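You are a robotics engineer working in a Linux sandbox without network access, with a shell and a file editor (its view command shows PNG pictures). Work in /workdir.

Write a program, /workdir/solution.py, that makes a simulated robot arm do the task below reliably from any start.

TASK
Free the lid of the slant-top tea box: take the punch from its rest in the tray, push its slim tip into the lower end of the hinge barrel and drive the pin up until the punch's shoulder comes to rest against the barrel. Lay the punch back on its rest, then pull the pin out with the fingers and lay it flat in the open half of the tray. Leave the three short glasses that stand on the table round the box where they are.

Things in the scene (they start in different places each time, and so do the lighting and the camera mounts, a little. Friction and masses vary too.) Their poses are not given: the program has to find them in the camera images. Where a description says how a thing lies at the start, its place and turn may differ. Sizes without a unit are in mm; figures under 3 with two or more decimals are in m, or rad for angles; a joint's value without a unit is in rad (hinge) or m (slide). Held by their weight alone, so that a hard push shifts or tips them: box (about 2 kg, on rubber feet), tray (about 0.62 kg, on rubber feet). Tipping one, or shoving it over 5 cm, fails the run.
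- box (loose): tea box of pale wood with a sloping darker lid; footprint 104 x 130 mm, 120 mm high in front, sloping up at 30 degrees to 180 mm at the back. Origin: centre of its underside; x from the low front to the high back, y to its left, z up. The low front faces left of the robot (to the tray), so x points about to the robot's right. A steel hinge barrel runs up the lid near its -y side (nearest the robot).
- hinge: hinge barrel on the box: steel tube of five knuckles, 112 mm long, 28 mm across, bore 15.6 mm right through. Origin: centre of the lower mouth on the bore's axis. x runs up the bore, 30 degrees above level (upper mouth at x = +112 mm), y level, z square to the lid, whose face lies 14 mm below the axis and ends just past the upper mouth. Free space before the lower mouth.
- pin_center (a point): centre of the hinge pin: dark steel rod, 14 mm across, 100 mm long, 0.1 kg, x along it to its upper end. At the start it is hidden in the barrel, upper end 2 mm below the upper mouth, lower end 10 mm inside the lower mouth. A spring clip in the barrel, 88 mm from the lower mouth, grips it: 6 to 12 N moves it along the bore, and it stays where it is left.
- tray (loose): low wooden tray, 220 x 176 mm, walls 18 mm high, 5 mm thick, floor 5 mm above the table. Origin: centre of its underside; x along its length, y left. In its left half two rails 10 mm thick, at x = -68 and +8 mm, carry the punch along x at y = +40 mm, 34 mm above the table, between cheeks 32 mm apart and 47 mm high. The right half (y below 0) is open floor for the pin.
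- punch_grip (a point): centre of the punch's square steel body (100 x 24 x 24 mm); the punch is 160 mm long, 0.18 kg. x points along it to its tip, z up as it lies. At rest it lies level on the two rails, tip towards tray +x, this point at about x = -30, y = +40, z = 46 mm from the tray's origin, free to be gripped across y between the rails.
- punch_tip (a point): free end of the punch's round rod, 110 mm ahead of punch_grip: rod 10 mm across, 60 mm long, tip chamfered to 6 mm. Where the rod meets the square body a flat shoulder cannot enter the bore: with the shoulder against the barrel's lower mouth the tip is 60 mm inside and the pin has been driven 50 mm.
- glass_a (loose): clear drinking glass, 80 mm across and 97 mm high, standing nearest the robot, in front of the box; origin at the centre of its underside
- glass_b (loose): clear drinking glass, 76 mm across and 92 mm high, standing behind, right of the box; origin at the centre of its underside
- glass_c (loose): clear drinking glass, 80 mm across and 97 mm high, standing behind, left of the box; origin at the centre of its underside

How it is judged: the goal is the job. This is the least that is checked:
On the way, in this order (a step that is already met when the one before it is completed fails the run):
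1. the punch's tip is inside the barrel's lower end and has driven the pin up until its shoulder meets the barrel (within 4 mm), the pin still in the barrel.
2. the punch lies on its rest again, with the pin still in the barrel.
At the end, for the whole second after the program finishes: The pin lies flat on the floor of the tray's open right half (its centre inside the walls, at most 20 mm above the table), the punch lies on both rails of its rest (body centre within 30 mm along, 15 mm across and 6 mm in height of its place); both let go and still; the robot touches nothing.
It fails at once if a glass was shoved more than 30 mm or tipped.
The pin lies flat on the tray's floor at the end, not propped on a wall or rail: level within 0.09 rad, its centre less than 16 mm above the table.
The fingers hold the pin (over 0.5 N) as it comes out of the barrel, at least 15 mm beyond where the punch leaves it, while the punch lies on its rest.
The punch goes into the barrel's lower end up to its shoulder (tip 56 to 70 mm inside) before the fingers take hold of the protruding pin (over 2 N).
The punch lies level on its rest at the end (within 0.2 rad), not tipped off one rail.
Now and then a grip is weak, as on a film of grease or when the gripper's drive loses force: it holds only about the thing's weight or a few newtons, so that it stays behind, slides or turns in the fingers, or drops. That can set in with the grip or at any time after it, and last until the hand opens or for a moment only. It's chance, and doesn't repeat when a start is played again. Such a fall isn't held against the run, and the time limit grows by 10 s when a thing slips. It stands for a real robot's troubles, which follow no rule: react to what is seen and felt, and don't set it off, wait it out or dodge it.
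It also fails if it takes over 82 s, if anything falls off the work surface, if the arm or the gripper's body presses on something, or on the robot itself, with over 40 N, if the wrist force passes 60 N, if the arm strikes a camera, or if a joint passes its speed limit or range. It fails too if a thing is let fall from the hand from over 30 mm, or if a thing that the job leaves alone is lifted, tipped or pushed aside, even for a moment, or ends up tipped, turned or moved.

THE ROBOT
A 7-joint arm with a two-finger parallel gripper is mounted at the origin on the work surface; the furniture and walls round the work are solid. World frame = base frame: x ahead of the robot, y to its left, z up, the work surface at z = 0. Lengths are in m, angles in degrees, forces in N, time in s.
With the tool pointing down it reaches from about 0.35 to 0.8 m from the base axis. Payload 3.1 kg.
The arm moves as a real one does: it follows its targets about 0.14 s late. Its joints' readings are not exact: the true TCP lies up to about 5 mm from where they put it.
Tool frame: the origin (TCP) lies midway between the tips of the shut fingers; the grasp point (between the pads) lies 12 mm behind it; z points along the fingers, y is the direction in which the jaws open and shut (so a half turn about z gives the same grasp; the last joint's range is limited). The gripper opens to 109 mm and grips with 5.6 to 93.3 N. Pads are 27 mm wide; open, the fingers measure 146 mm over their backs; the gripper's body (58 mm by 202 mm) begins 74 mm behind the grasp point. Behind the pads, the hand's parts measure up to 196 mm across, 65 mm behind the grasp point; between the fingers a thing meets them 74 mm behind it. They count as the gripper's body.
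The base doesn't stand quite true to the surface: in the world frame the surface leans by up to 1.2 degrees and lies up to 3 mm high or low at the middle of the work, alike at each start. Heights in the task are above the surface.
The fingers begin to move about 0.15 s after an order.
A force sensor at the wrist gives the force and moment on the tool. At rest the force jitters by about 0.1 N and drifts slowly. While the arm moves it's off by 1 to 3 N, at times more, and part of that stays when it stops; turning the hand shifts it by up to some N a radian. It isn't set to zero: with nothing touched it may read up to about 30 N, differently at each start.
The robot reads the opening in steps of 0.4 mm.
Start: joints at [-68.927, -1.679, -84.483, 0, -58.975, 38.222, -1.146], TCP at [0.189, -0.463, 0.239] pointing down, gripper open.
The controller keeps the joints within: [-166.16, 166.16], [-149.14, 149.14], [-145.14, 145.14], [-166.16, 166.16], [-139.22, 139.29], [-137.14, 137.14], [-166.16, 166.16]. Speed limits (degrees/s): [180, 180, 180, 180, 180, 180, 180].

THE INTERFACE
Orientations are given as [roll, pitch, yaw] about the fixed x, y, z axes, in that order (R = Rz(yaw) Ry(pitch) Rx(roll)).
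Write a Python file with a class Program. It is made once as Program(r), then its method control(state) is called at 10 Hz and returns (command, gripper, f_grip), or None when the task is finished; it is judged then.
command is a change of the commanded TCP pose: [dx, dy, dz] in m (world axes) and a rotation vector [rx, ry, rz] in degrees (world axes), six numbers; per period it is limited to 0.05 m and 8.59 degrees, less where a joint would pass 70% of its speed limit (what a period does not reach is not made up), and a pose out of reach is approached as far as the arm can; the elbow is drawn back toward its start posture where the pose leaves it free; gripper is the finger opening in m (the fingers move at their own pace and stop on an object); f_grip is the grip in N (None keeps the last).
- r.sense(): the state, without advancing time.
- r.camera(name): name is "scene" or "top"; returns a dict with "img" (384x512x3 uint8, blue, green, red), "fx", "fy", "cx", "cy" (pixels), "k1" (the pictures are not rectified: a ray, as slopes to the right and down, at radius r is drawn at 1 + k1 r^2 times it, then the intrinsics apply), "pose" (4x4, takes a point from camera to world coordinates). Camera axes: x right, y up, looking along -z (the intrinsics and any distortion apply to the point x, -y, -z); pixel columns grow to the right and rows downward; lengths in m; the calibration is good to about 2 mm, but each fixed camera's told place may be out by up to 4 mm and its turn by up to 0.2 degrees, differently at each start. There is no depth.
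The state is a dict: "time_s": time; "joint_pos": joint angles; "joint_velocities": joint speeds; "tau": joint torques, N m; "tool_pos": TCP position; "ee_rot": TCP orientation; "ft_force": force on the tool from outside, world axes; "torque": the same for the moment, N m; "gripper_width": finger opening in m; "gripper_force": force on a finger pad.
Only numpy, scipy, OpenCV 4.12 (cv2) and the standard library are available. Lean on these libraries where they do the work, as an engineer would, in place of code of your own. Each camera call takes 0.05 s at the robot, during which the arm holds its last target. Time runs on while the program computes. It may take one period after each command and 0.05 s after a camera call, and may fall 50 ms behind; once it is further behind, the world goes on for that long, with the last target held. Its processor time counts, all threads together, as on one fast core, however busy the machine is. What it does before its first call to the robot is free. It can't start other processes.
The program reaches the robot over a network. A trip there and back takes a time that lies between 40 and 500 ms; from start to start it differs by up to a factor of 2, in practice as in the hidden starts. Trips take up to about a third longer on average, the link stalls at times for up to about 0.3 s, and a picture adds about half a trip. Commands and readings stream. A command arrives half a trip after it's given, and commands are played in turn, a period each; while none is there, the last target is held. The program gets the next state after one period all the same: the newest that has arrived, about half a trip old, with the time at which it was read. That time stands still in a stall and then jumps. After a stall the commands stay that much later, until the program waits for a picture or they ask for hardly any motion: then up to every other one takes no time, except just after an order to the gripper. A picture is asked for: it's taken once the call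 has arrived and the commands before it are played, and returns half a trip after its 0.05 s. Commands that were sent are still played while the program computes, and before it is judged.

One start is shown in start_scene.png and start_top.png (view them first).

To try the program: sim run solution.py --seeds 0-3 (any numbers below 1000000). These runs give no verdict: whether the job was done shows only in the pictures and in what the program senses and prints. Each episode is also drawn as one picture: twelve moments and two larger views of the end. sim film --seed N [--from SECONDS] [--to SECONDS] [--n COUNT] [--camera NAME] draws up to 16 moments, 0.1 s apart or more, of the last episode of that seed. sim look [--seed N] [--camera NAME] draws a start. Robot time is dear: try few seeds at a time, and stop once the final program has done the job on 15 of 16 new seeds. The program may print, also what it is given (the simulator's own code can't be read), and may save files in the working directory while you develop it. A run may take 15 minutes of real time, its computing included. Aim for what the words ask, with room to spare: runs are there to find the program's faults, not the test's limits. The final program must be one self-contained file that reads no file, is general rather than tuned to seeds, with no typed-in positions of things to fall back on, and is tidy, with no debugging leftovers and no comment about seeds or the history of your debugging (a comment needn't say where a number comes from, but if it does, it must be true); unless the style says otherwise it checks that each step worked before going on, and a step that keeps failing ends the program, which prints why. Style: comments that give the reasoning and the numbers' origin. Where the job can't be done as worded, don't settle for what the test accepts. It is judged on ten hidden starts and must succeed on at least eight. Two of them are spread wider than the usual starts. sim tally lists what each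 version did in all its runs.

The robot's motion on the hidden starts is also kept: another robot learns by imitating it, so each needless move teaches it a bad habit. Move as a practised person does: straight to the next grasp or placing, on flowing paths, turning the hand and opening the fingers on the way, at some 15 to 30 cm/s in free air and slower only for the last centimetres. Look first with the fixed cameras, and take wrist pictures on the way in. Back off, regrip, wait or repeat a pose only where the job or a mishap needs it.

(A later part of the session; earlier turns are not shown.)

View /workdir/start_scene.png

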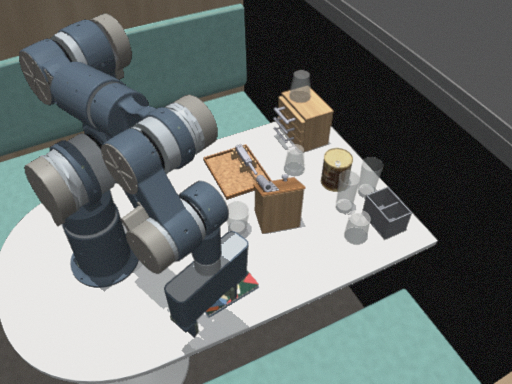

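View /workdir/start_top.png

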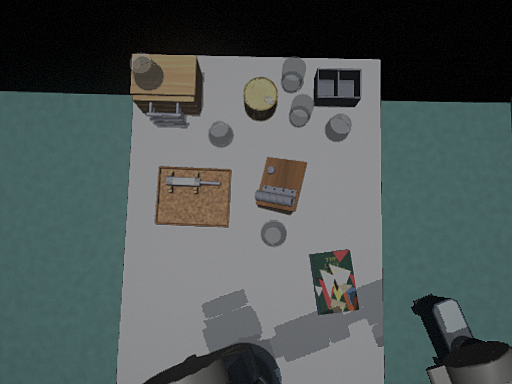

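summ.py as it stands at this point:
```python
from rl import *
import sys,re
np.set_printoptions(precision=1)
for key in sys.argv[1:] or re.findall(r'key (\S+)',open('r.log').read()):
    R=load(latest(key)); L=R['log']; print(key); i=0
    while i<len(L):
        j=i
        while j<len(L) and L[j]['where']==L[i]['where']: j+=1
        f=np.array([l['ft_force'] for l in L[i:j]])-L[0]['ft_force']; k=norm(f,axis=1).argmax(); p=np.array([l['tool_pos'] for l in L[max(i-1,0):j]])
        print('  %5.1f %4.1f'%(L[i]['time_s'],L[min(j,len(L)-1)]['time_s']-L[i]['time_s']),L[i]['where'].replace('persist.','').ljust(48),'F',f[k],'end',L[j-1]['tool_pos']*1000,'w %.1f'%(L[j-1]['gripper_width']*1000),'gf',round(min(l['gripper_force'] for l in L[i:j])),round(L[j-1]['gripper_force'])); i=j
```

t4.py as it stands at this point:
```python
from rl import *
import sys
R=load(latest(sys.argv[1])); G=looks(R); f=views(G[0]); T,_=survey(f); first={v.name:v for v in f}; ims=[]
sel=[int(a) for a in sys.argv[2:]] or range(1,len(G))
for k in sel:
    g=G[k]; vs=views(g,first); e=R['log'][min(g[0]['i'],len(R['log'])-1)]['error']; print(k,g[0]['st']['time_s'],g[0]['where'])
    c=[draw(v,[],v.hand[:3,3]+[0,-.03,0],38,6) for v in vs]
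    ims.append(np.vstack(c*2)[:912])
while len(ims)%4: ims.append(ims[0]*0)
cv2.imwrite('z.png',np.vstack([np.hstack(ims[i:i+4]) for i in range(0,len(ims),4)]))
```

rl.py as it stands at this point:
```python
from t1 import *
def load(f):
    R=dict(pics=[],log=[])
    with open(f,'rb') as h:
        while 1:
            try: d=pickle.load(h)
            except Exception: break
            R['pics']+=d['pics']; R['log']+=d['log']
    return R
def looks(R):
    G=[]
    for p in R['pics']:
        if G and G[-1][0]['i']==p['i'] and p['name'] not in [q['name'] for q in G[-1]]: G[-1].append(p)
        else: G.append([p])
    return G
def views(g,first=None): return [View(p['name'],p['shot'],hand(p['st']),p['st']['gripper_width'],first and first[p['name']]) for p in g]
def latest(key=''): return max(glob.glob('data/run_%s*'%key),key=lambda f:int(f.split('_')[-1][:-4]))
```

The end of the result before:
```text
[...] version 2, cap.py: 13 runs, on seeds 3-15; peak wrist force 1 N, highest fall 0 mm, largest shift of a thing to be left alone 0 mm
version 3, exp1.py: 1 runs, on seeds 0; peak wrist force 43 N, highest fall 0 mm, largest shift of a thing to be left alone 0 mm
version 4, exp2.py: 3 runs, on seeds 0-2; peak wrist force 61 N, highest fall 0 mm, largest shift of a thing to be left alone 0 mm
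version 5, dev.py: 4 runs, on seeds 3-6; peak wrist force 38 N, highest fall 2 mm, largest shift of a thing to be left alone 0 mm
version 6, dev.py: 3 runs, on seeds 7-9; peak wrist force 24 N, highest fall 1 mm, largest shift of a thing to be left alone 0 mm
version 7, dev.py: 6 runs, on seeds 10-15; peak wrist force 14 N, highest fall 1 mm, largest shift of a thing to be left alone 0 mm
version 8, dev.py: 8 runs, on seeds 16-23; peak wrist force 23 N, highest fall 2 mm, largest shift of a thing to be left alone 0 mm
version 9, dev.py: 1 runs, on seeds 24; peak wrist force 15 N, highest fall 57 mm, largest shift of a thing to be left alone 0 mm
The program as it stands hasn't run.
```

```bash
cd /workdir && sed -n 312,382p p_task.py; cat r.log | grep -vE '^       [0-9]' | head -80; python summ.py 0.36911; python t4.py 0.36911
```

```text
        solids += [(GLASS_ROOM, glass) for glass in self.glasses]
        if thing is THE_PIN:
            solids += [(part, self.punch) for part in PUNCH]
        points = hand_points(thing.opening)
        yaw_now, bearing = coordinates(self.arm.aim())[3], np.arctan2(pose[1, 3], pose[0, 3])
        options = []
        for flip, offset, tilt, depth in product((0, np.pi), thing.offsets, (0, -15, 15, -30, 30), thing.depths):
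            hand = pose @ frame((thing.balance + offset) * MM) @ frame(yaw=flip, pitch=tilt * DEG) @ frame(z=-depth * MM)
            yaw = np.arctan2(hand[1, 0], hand[0, 0])
            if abs(yaw - bearing) < 145 * DEG:           # the last joint turns 166 degrees each way
                options.append((abs(offset) + abs(tilt) + 2 * (thing.depths[0] - depth) + abs(yaw - yaw_now), hand))
        best = (-np.inf, None)
        for _, hand in sorted(options, key=lambda option: option[0]):
            low = transform(hand, points)
            ground = min(transform(inv(TABLE), low)[:, 2].min(), TRAY_FLOOR.gap(transform(inv(self.tray), low)).min())
            if ground < 1.5 * MM:
                continue
            swept = np.vstack([low + rise * hand[:3, 2] for rise in (0, 0.03, 0.06)])
            room = min(part.gap(transform(inv(place), swept)).min() for part, place in solids)
            if room > 6 * MM:
                return hand
            if room > best[0] + 1 * MM:
                best = (room, hand)
        print("ROOM", best[0])
        if best[0] < -1 * MM:
            raise Failed("there is no room to grasp the %s where it lies" % thing.name)
        return best[1]

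    def take(self, thing, pose):
        arm = self.arm
        hand = self.plan_grasp(thing, pose)
        arm.opening = thing.opening
        off = norm(arm.aim()[:3, 3] - hand[:3, 3])
        if off < 25 * MM and abs(coordinates(inv(hand) @ arm.aim())[3]) < 15 * DEG:
            yield from arm.move((hand, CLOSE), blend=3)          # the open fingers are round it already
        else:
            above = hand @ frame(z=40 * MM)
            yield from arm.move(*self.route(above), (above, FREE), (hand @ frame(z=12 * MM), NEAR), (hand, CLOSE),
                                limit=8.0)
        yield from arm.grasp(thing.width)
        self.taken = Arm.reported(arm.state)
        self.infer_grip(pose)

    def infer_grip(self, pose):
        """The grip that follows from where the thing lay; the shutting jaws centre and align it."""
        x, _, z, yaw, pitch, _ = coordinates(inv(nudged(self.taken, self.arm.error)) @ pose)
        self.grip = frame(x, 0, z, np.pi * round(yaw / np.pi), pitch)

    def holding(self, pose):
        """The hand pose that puts the held thing at this pose."""
        return pose @ inv(self.grip)

    # ---- the punch

    def punch_round(self):
        """Takes the punch, drives the pin if that is still to do, and lays the punch on its rest.

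        Laying it down is also the cure for a bad grip: the next round takes it afresh.
        """
        arm, reach = self.arm, (30 * MM, 4 * MM, 0)
        try:
            fresh = not arm.held_width
            if fresh:
                yield from self.take(THE_PUNCH, self.punch)
            if fresh and not self.driven:
                legs = yield from self.drive()
            else:
                legs = self.route(self.holding(self.tray @ REST))
            yield from self.lay_punch(legs)
        except Mishap as why:
            self.note(why)
seed 24: ran (64.17 s, 2.5 s of it while the program computed)
  peaks (forces smoothed over 0.04 s; joint_speed as a share of its limit): {'wrist_N': 14.96, 'joint_speed': 0.47}
  printed:
    SURVEY [ 93.  99. 100.] [-0.3  5.6  0. ] 0.73
    key 0.36911
    INJECT ['drive.move', 12, 3] 6.5083
    HAND [-0.2  6.4  0.2] 0.88
    HELD -4.5 13.0 [  0.   -0.  -20.   -0.   44.8  -0. ]
    7.6 s: the punch has slipped in the fingers
    7.6 s: the grip is not good enough to push with
    7.8 s: the fingers lost their hold
    LYING -6.8 0.12 [-13.   -0.8   0.    0.9]
    GLASS [725. 100.   0.] 61.91716709136962
    GLASS [ 715. -230.    0.] 61.20507583618163
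    GLASS [385. -20.   0.] 48.74366607666015
    GLASS [ 865. -105.    0.] 32.87938079833984
    GLASS [ 855. -235.    0.] 32.525623321533196
    GLASS [ 800. -110.    0.] 27.7051887512207
    LYING -69.5 0.03 [-28.1  -2.2  -0.    0.3]
    FALLEN [518.6 -10.7  40.6  91.5  -0.1  -0.6] 43.994923
    FALLEN [328.  272.2  12.3  46.7  11.4  -0.3] 17.52161
    FALLEN [ 838.8 -287.    31.3   27.8   23.3   -0.2] -17.385315
    FALLEN [518.6  -0.8  40.6 -87.5   0.1   0.6] 29.79948
    HAND [-0.3  6.1 -0.5] 0.82
    HELD 10.3 22.7 [  5.    0.  -17.5  -0.   -5.    0. ]
    22.6 s: the tip missed the bore
    23.9 s: the tip missed the bore
    HELD 11.4 17.7 [ -2.5   0.  -12.5  -0.   14.9  -0. ]
    LYING 15.1 0.79 [3.2 0.7 0.  1.2]
    LYING 35.5 0.49 [30.4  0.8  0.  -1. ]
    FALLEN [607.8 139.7  29.9  81.8 -18.1  -0.6] 124.93747
    FALLEN [605.8 137.   35.9 -99.5   0.3   0.6] 72.39283
    FALLEN [ 620.3  178.2   12.1 -104.6  -11.6    0.6] 64.25798
    FALLEN [596.6 105.1  44.7  81.8 -18.1  -0.6] 77.21015
    HAND [-1.   6.7 -0.6] 0.78
    HELD 50.8 52.1 [ 2.5 -0.  -2.5  0.  -2.5  0. ]
    PUSHED depth 62.3 rock 1.29 pin 59.7 rise 2.6 [0. 0. 0.]
    LYING 31.2 1.0 [ 1.5 -1.   0.   0.7]
    HELD 4.9 6.3 [ -5.    0.  -20.   -0.  -19.9   0. ]
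    LYING 27.5 0.88 [ 3.4 -3.   0.  -0.4]
    LYING 27.7 0.94 [ 3.4 -3.  -0.  -0.1]
    Done at 62.8 s.
seed 24 drawn, picture: /workdir/pics/film_42_24.png
1 run
0.36911
    0.0  4.9 punch_round.take.move                            F [ 2.6  0.5 -0.9] end [609.2 208.4  30.8] w 50.0 gf 0 0
    4.9  0.5 punch_round.take.grasp                           F [-0.1  1.1 -0.2] end [609.8 208.1  26. ] w 23.8 gf 0 52
    5.4  1.5 punch_round.drive.move                           F [ 1.9  0.9 -4.7] end [532.9  78.5  78.3] w 27.4 gf 0 0
    6.9  0.2 punch_round.drive.wait                           F [ 0.3  0.5 -1.2] end [524.6  64.5  76.7] w 29.5 gf 0 0
    7.1  0.6 punch_round.lay_punch.move                       F [-0.3  1.  -0.4] end [520.7  56.4  75.4] w 23.0 gf 0 0
    7.8  0.3 punch_round.release                              F [ 0.2  1.1 -0.7] end [519.1  55.2  73.1] w 0.4 gf 0 0
    8.1  2.6 punch_round.search_table.move                    F [-0.5  1.4 -2.2] end [389.1 312.3 250.6] w 50.0 gf 0 0
   10.6  0.2 punch_round.search_table.wait                    F [-0.9  1.7  0.2] end [381.2 329.9 249.5] w 50.0 gf 0 0
   10.8  4.3 punch_round.take.move                            F [-1.1  1.9 -0.8] end [520.1 -11.9  23.8] w 50.0 gf 0 0
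   15.2  0.5 punch_round.take.grasp                           F [ 0.4  0.9 -0.3] end [520.2 -12.   19.1] w 24.8 gf 0 0
   15.7  5.0 punch_round.drive.move                           F [ 2.5  2.  -5.9] end [519.2  61.1  82.8] w 22.3 gf 60 60
   20.7  0.2 punch_round.drive.wait                           F [ 2.2  0.3 -2.5] end [519.   56.   74.1] w 22.3 gf 60 60
   20.9  1.8 punch_round.drive.push_home.stroke               F [ 1.7  3.2 -4. ] end [520.2  25.4  67.4] w 22.3 gf 60 60
   22.6  0.5 punch_round.drive.push_home.move                 F [ 1.9  5.4 -5.2] end [519.4  23.9  68.1] w 22.3 gf 60 60
   23.1  0.1 punch_round.drive.push_home.wait                 F [ 1.9  1.5 -2.3] end [518.3  26.3  68.5] w 22.3 gf 60 60
   23.2  0.7 punch_round.drive.push_home.stroke               F [ 2.2  4.7 -4.7] end [519.4  26.6  74. ] w 22.3 gf 60 60
   23.9  1.7 punch_round.lay_punch.move                       F [ 2.2  4.2 -4.6] end [597.5 190.8  90.5] w 22.3 gf 60 60
   25.6  0.2 punch_round.lay_punch.wait                       F [ 2.8 -0.  -1.4] end [607.6 206.8  90.6] w 22.3 gf 60 60
   25.8  1.9 punch_round.lay_punch.move                       F [-0.9  0.3 14.4] end [612.8 212.5  36.6] w 23.8 gf 8 8
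   27.7  0.6 punch_round.lay_punch.release                    F [-1.1  0.5 14.4] end [613.3 212.4  35. ] w 25.6 gf 0 0
   28.2  4.1 punch_round.search_table.move                    F [ 3.2 -1.3 -1.2] end [391.3 329.8 250.6] w 50.0 gf 0 0
   32.4  0.2 punch_round.search_table.wait                    F [-0.2  1.2  0.1] end [383.9 333.8 254.7] w 50.0 gf 0 0
   32.5  3.7 punch_round.take.move                            F [-1.3  2.2  0.6] end [608.7 136.3  29.4] w 50.0 gf 0 0
   36.2  0.5 punch_round.take.grasp                           F [ 0.3  1.  -0.6] end [609.1 136.5  25.2] w 26.6 gf 0 0
   36.7  4.6 punch_round.drive.move                           F [ 1.9 -2.8 -1.4] end [518.1  68.7  97.4] w 23.8 gf 60 60
   41.3  0.2 punch_round.drive.wait                           F [ 2.5  0.7 -2. ] end [518.1  65.4  89. ] w 23.8 gf 60 60
   41.5  3.6 punch_round.drive.push_home.stroke               F [ 1.8  2.9 -3.6] end [518.4 -22.6 110.1] w 23.8 gf 60 60
   45.1  0.2 punch_round.drive.push_home.wait                 F [ 1.8  4.5 -4.1] end [518.4 -24.6 111.4] w 23.8 gf 60 60
   45.3  3.7 punch_round.lay_punch.move                       F [ 1.7  1.5 -7.8] end [612.  211.3  42.1] w 24.1 gf 8 8
   49.0  0.5 punch_round.lay_punch.release                    F [ 1.8 -0.9 -2.1] end [612.2 211.3  40.5] w 24.1 gf 8 8
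   49.5  5.1 pin_round.pull_pin.move                          F [ 2.2  2.8 -1. ] end [ 519.2 -171.6  210.5] w 40.0 gf 0 0
   54.6  0.5 pin_round.pull_pin.grasp                         F [-0.1  1.1 -1.1] end [ 520.  -178.9  199.3] w 29.2 gf 0 0
   55.1  1.2 pin_round.pull_pin                               F [-0.5  6.   3.3] end [ 519.8 -208.9  216.2] w 13.0 gf 60 60
   56.3  2.5 pin_round.lay_pin.move                           F [ 0.7  2.7 -2.8] end [530.1 140.1 117.1] w 13.0 gf 60 60
   58.8  0.1 pin_round.lay_pin.wait                           F [-0.4  1.7 -1.1] end [530.8 155.1 108.4] w 13.0 gf 60 60
   58.9  1.9 pin_round.lay_pin.move                           F [ 0.2 -0.2 -2.8] end [533.2 174.    8.2] w 13.7 gf 6 6
   60.8  0.1 pin_round.lay_pin.wait                           F [-0.1  0.7 -1.3] end [533.2 174.    7.5] w 13.7 gf 6 6
   60.9  0.4 pin_round.lay_pin.release                        F [-0.2  1.2 -1.3] end [533.4 174.    6.9] w 19.4 gf 0 0
   61.2  0.9 pin_round.lay_pin.move                           F [ 0.1  0.8 -2.3] end [535.2 174.6  69.1] w 28.1 gf 0 0
   62.1  0.5 pin_round.watch_pin.wait                         F [0.4 0.5 1. ] end [532.2 173.7  85.7] w 28.1 gf 0 0
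   62.6  0.0                                                  F [ 0.   1.  -0.7] end [532.5 173.8  85.9] w 28.1 gf 0 0
1 7.4333 ['punch_round', 'drive']
2 8.2167 ['persist', 'punch_round']
3 10.9667 ['punch_round', 'search_table']
4 21.025 ['punch_round', 'drive']
5 26.0 ['punch_round', 'lay_punch']
6 28.45 ['persist', 'punch_round']
7 32.7583 ['punch_round', 'search_table']
8 41.7083 ['punch_round', 'drive']
9 45.5417 ['drive', 'push_home']
10 49.8833 ['persist', 'punch_round']
11 59.15 ['pin_round', 'lay_pin']
12 62.3 ['pin_round', 'watch_pin']
13 62.8333 ['pin_round', 'watch_pin']
```

View /workdir/z.png

View /workdir/pics/film_42_24.png

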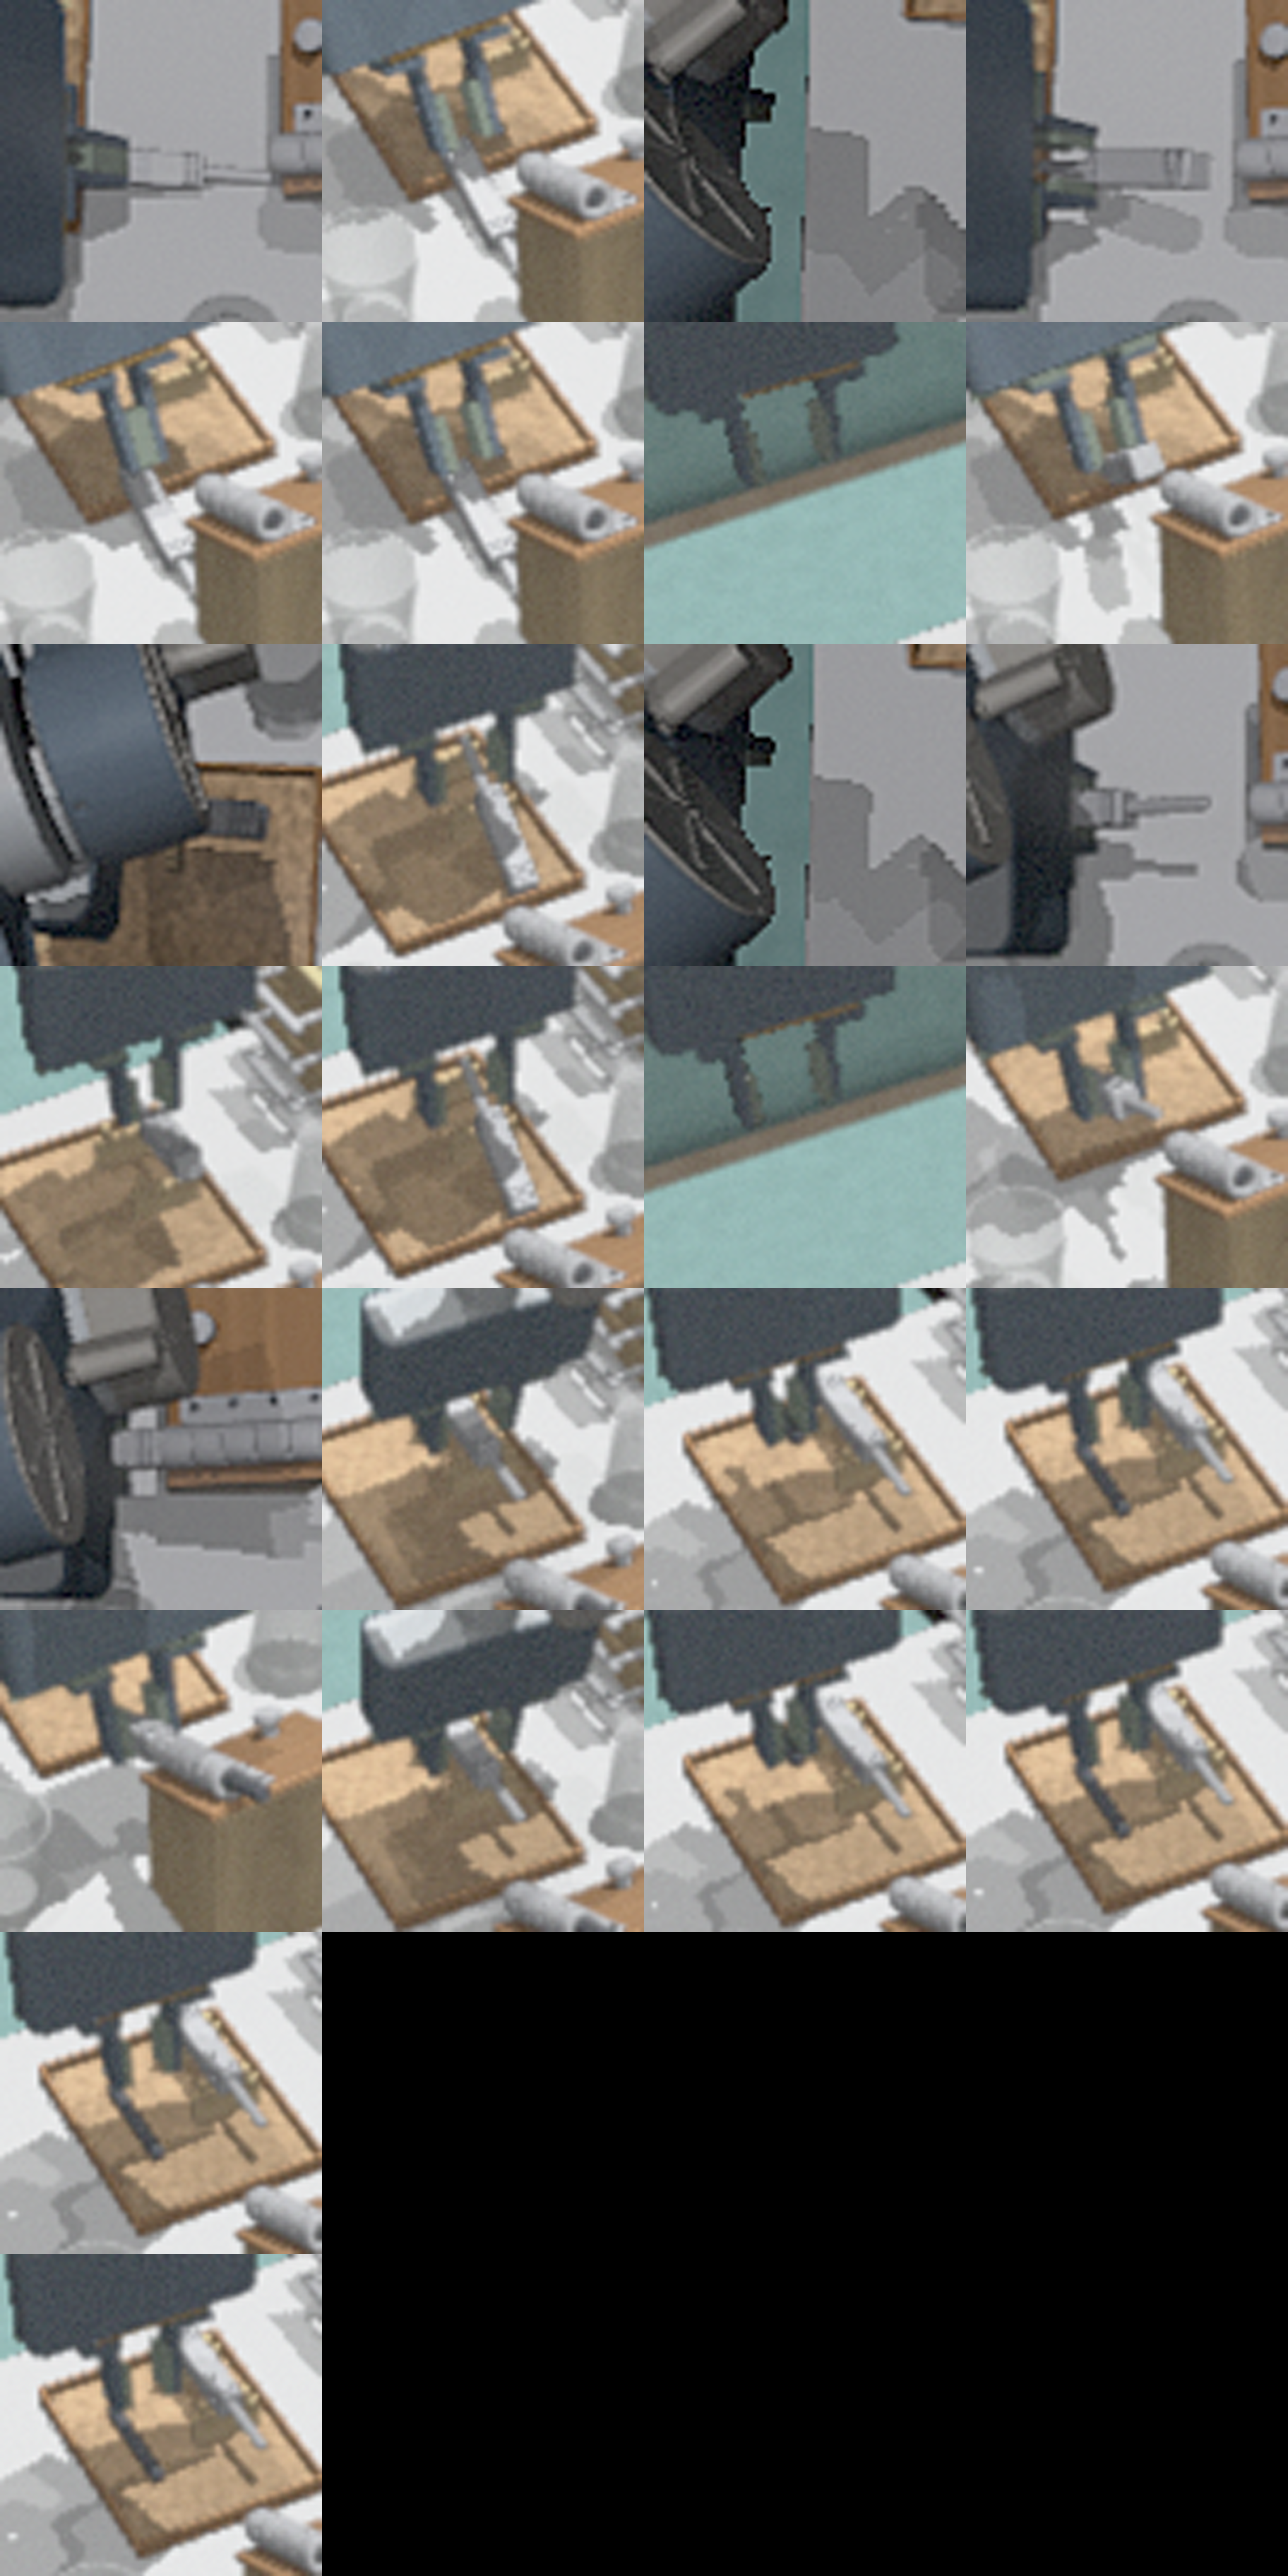

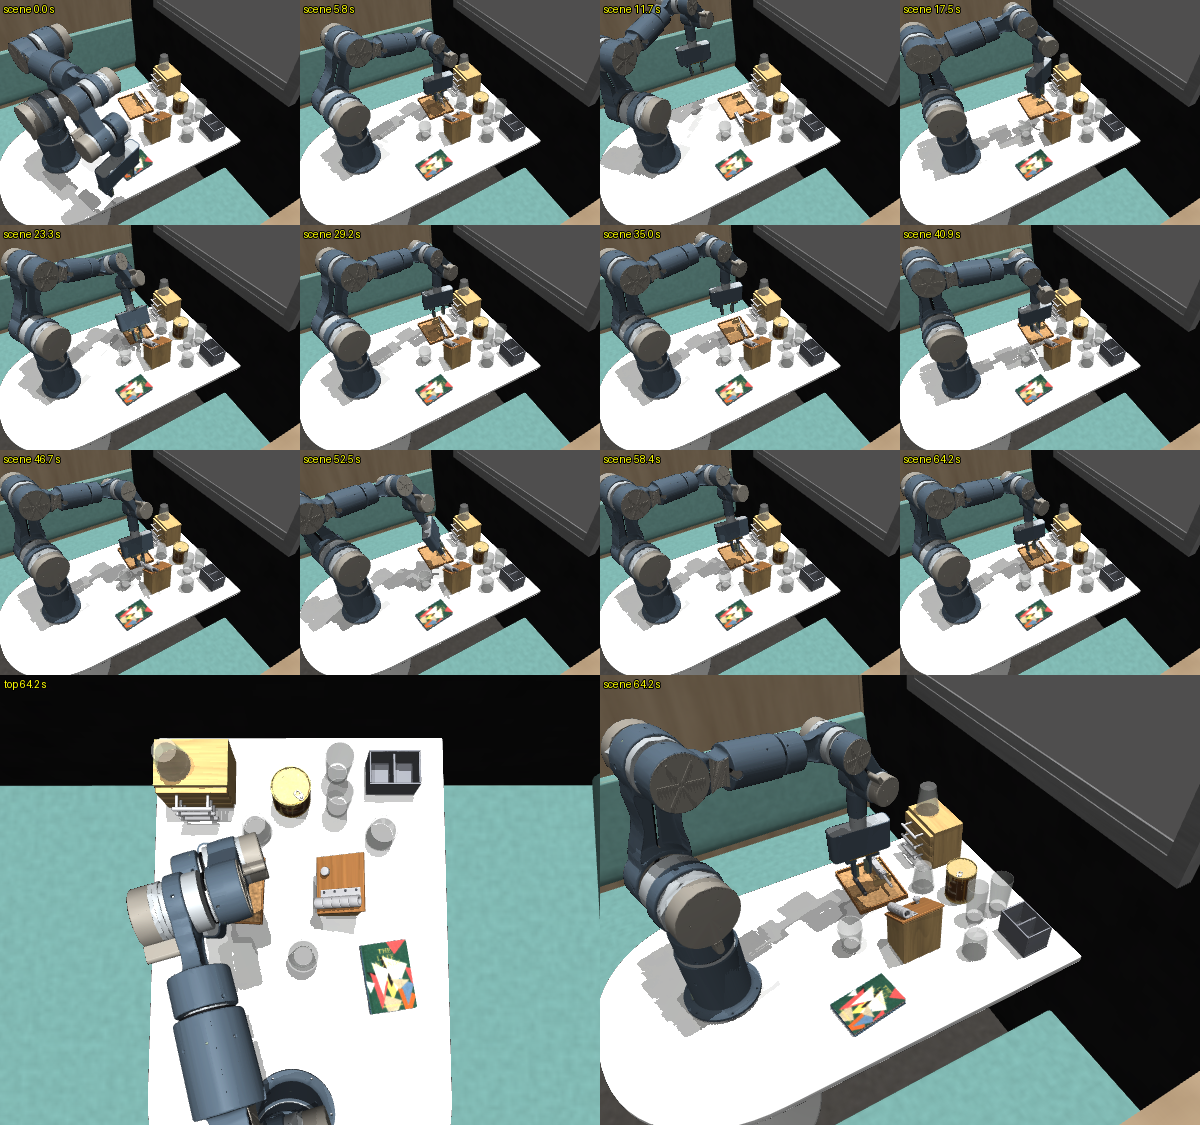

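```bash
cd /workdir && cat > t11.py <<'E'
from rl import *
import sys
R=load(latest(sys.argv[1])); G=looks(R); f=views(G[0]); T,_=survey(f); first={v.name:v for v in f}; ims=[]
parts,cue,rad=(PUNCH,steel_cue,.012) if sys.argv[2]=='punch' else (PIN,pin_cue,.007)
for k in map(int,sys.argv[3:]):
    g=G[k]; vs=views(g,first); e=R['log'][min(g[0]['i'],len(R['log'])-1)]['error']
    way=[Body(BOX,T[0]),hand_body(vs[-1],e)]
    t=time.process_time(); out=locate_fallen(vs,parts,cue,rad,way,*( [T[1]] if locate_fallen.__code__.co_argcount>5 else [])); pose,sc=out[:2]; print('->',coordinates(inv(TABLE)@pose)*[1000,1000,1000,57,57,57],sc,time.process_time()-t)
    ims.append(np.hstack([draw(v,b,pose[:3,3],40,5) for v in vs for b in ([],[Body(parts,pose)])]))
cv2.imwrite('z.png',np.vstack(ims))
E
python t11.py 0.36911 punch 3 7
```

View /workdir/z.png

```text
FALLEN [518.65 -10.69  40.58  91.53  -0.13  -0.61] 43.994923
FALLEN [328.04 272.23  12.25  46.69  11.41  -0.35] 17.52161
FALLEN [ 838.8  -287.03   31.28   27.79   23.27   -0.17] -17.385315
FALLEN [518.97   1.38  37.61 -89.53   0.15   0.61] 30.078478
-> [519.57 -11.44  41.06  90.91   0.85   0.  ] 43.994923 2.0208085630000006
FALLEN [607.85 139.7   29.92  81.77 -18.14  -0.61] 124.93747
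FALLEN [605.79 137.    35.9  -99.48   0.25   0.57] 72.39283
FALLEN [ 620.31  178.17   12.12 -104.57  -11.64    0.56] 64.25798
FALLEN [596.56 105.07  44.74  81.77 -18.14  -0.61] 77.21015
-> [607.63 136.44  28.99  82.02 -18.37  -0.14] 124.93747 1.7741250949999996
```

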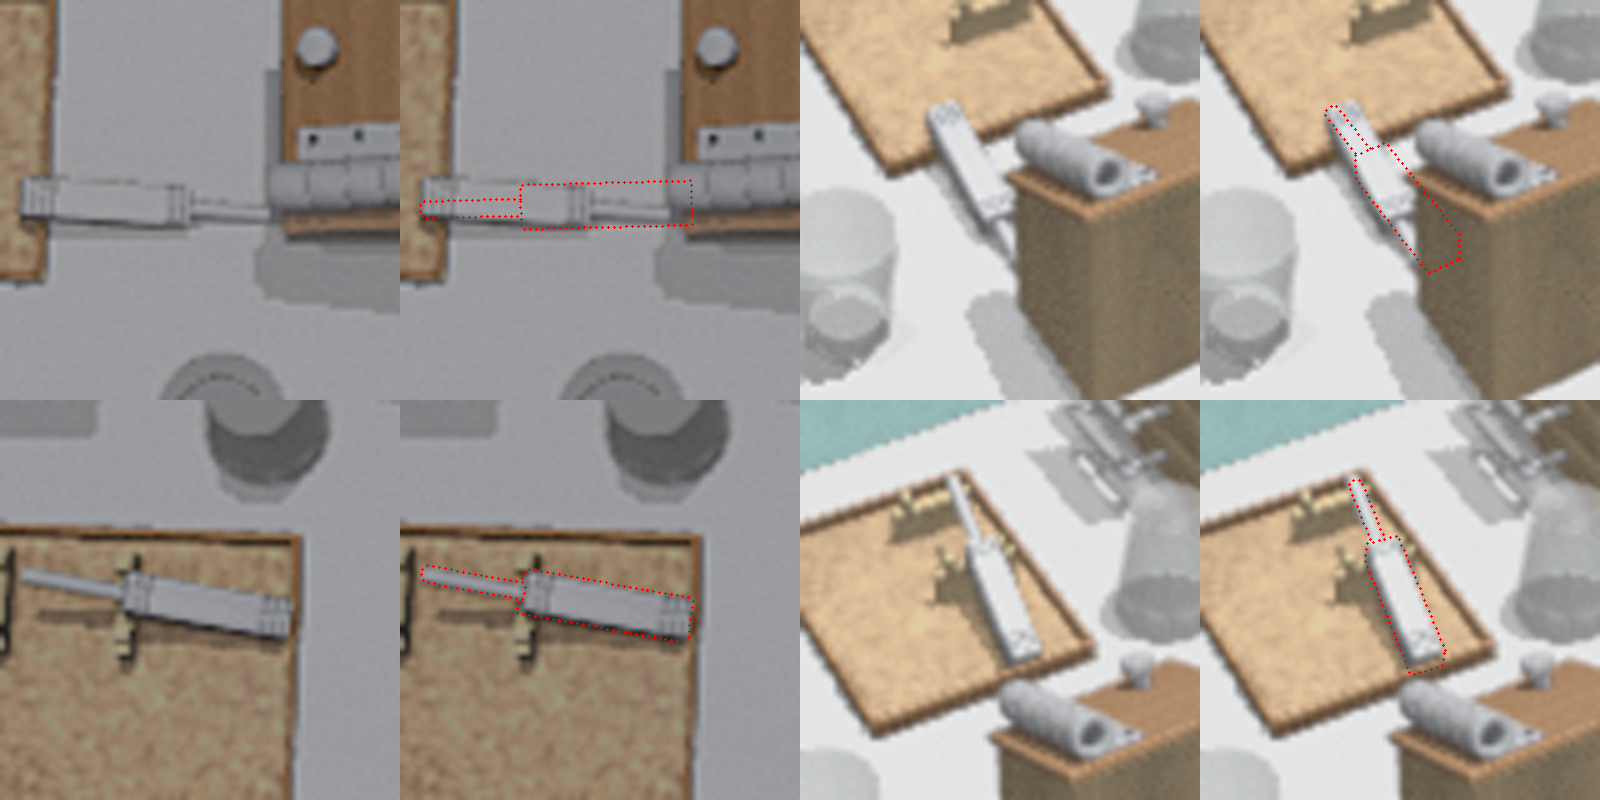

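```bash
cd /workdir && cat > t12.py <<'E'
from rl import *
R=load(latest('0.36911')); G=looks(R); f=views(G[0]); T,_=survey(f); first={v.name:v for v in f}
g=G[3]; vs=views(g,first); e=R['log'][g[0]['i']]['error']; way=[Body(BOX,T[0]),hand_body(vs[-1],e)]
for nm,cue in dict(ns=new(steel_cue),ne=new(edge_cue),s=steel_cue,e=edge_cue).items():
  for V in (vs,vs[:1],vs[1:]):
    p,s=search(V,PUNCH,cue,[frame(.519,.03,.02,y*DEG,pp*DEG) for y in (-96,-94,-92,-90,-88) for pp in (6,9,12)],grid(np.arange(-6,7,1.5),np.arange(-20,21,2),np.arange(-4,6,2))*MM,way)
    p2,s2=search(V,PUNCH,cue,[frame(.5186,-.0107,.0406,91.5*DEG)],grid(np.arange(-3,4,1.5),np.arange(-4,5,2),np.arange(-4,6,2))*MM,way)
    print(nm,len(V),coordinates(p)*[1000,1000,1000,57,57,57],s,s2)
E
python t12.py
```

```text
ns 2 [525.    48.    22.   -93.51   5.97   0.  ] 72.21745 43.80519
ns 1 [525.    48.    24.   -93.51   5.97   0.  ] 45.669273 22.925102
ns 1 [519.    50.    22.   -95.5    5.97  -0.  ] 36.099094 23.179771
ne 2 [519.    50.    20.   -93.51  11.94   0.  ] 84.68616 54.782696
ne 1 [525.    48.    24.   -93.51   5.97   0.  ] 48.655106 27.565699
ne 1 [517.5   50.    24.   -95.5    5.97  -0.  ] 41.566982 27.89642
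s 2 [525.    48.    22.   -93.51   5.97   0.  ] 74.03141 46.420914
s 1 [525.    48.    24.   -93.51   5.97   0.  ] 46.89852 23.29097
s 1 [519.    50.    22.   -95.5    8.95   0.  ] 39.188267 25.362778
e 2 [519.    50.    20.   -93.51  11.94   0.  ] 91.30382 57.36936
e 1 [525.    48.    24.   -93.51   5.97   0.  ] 49.971626 28.517696
e 1 [519.    50.    24.   -95.5    8.95   0.  ] 47.237167 30.27804
```

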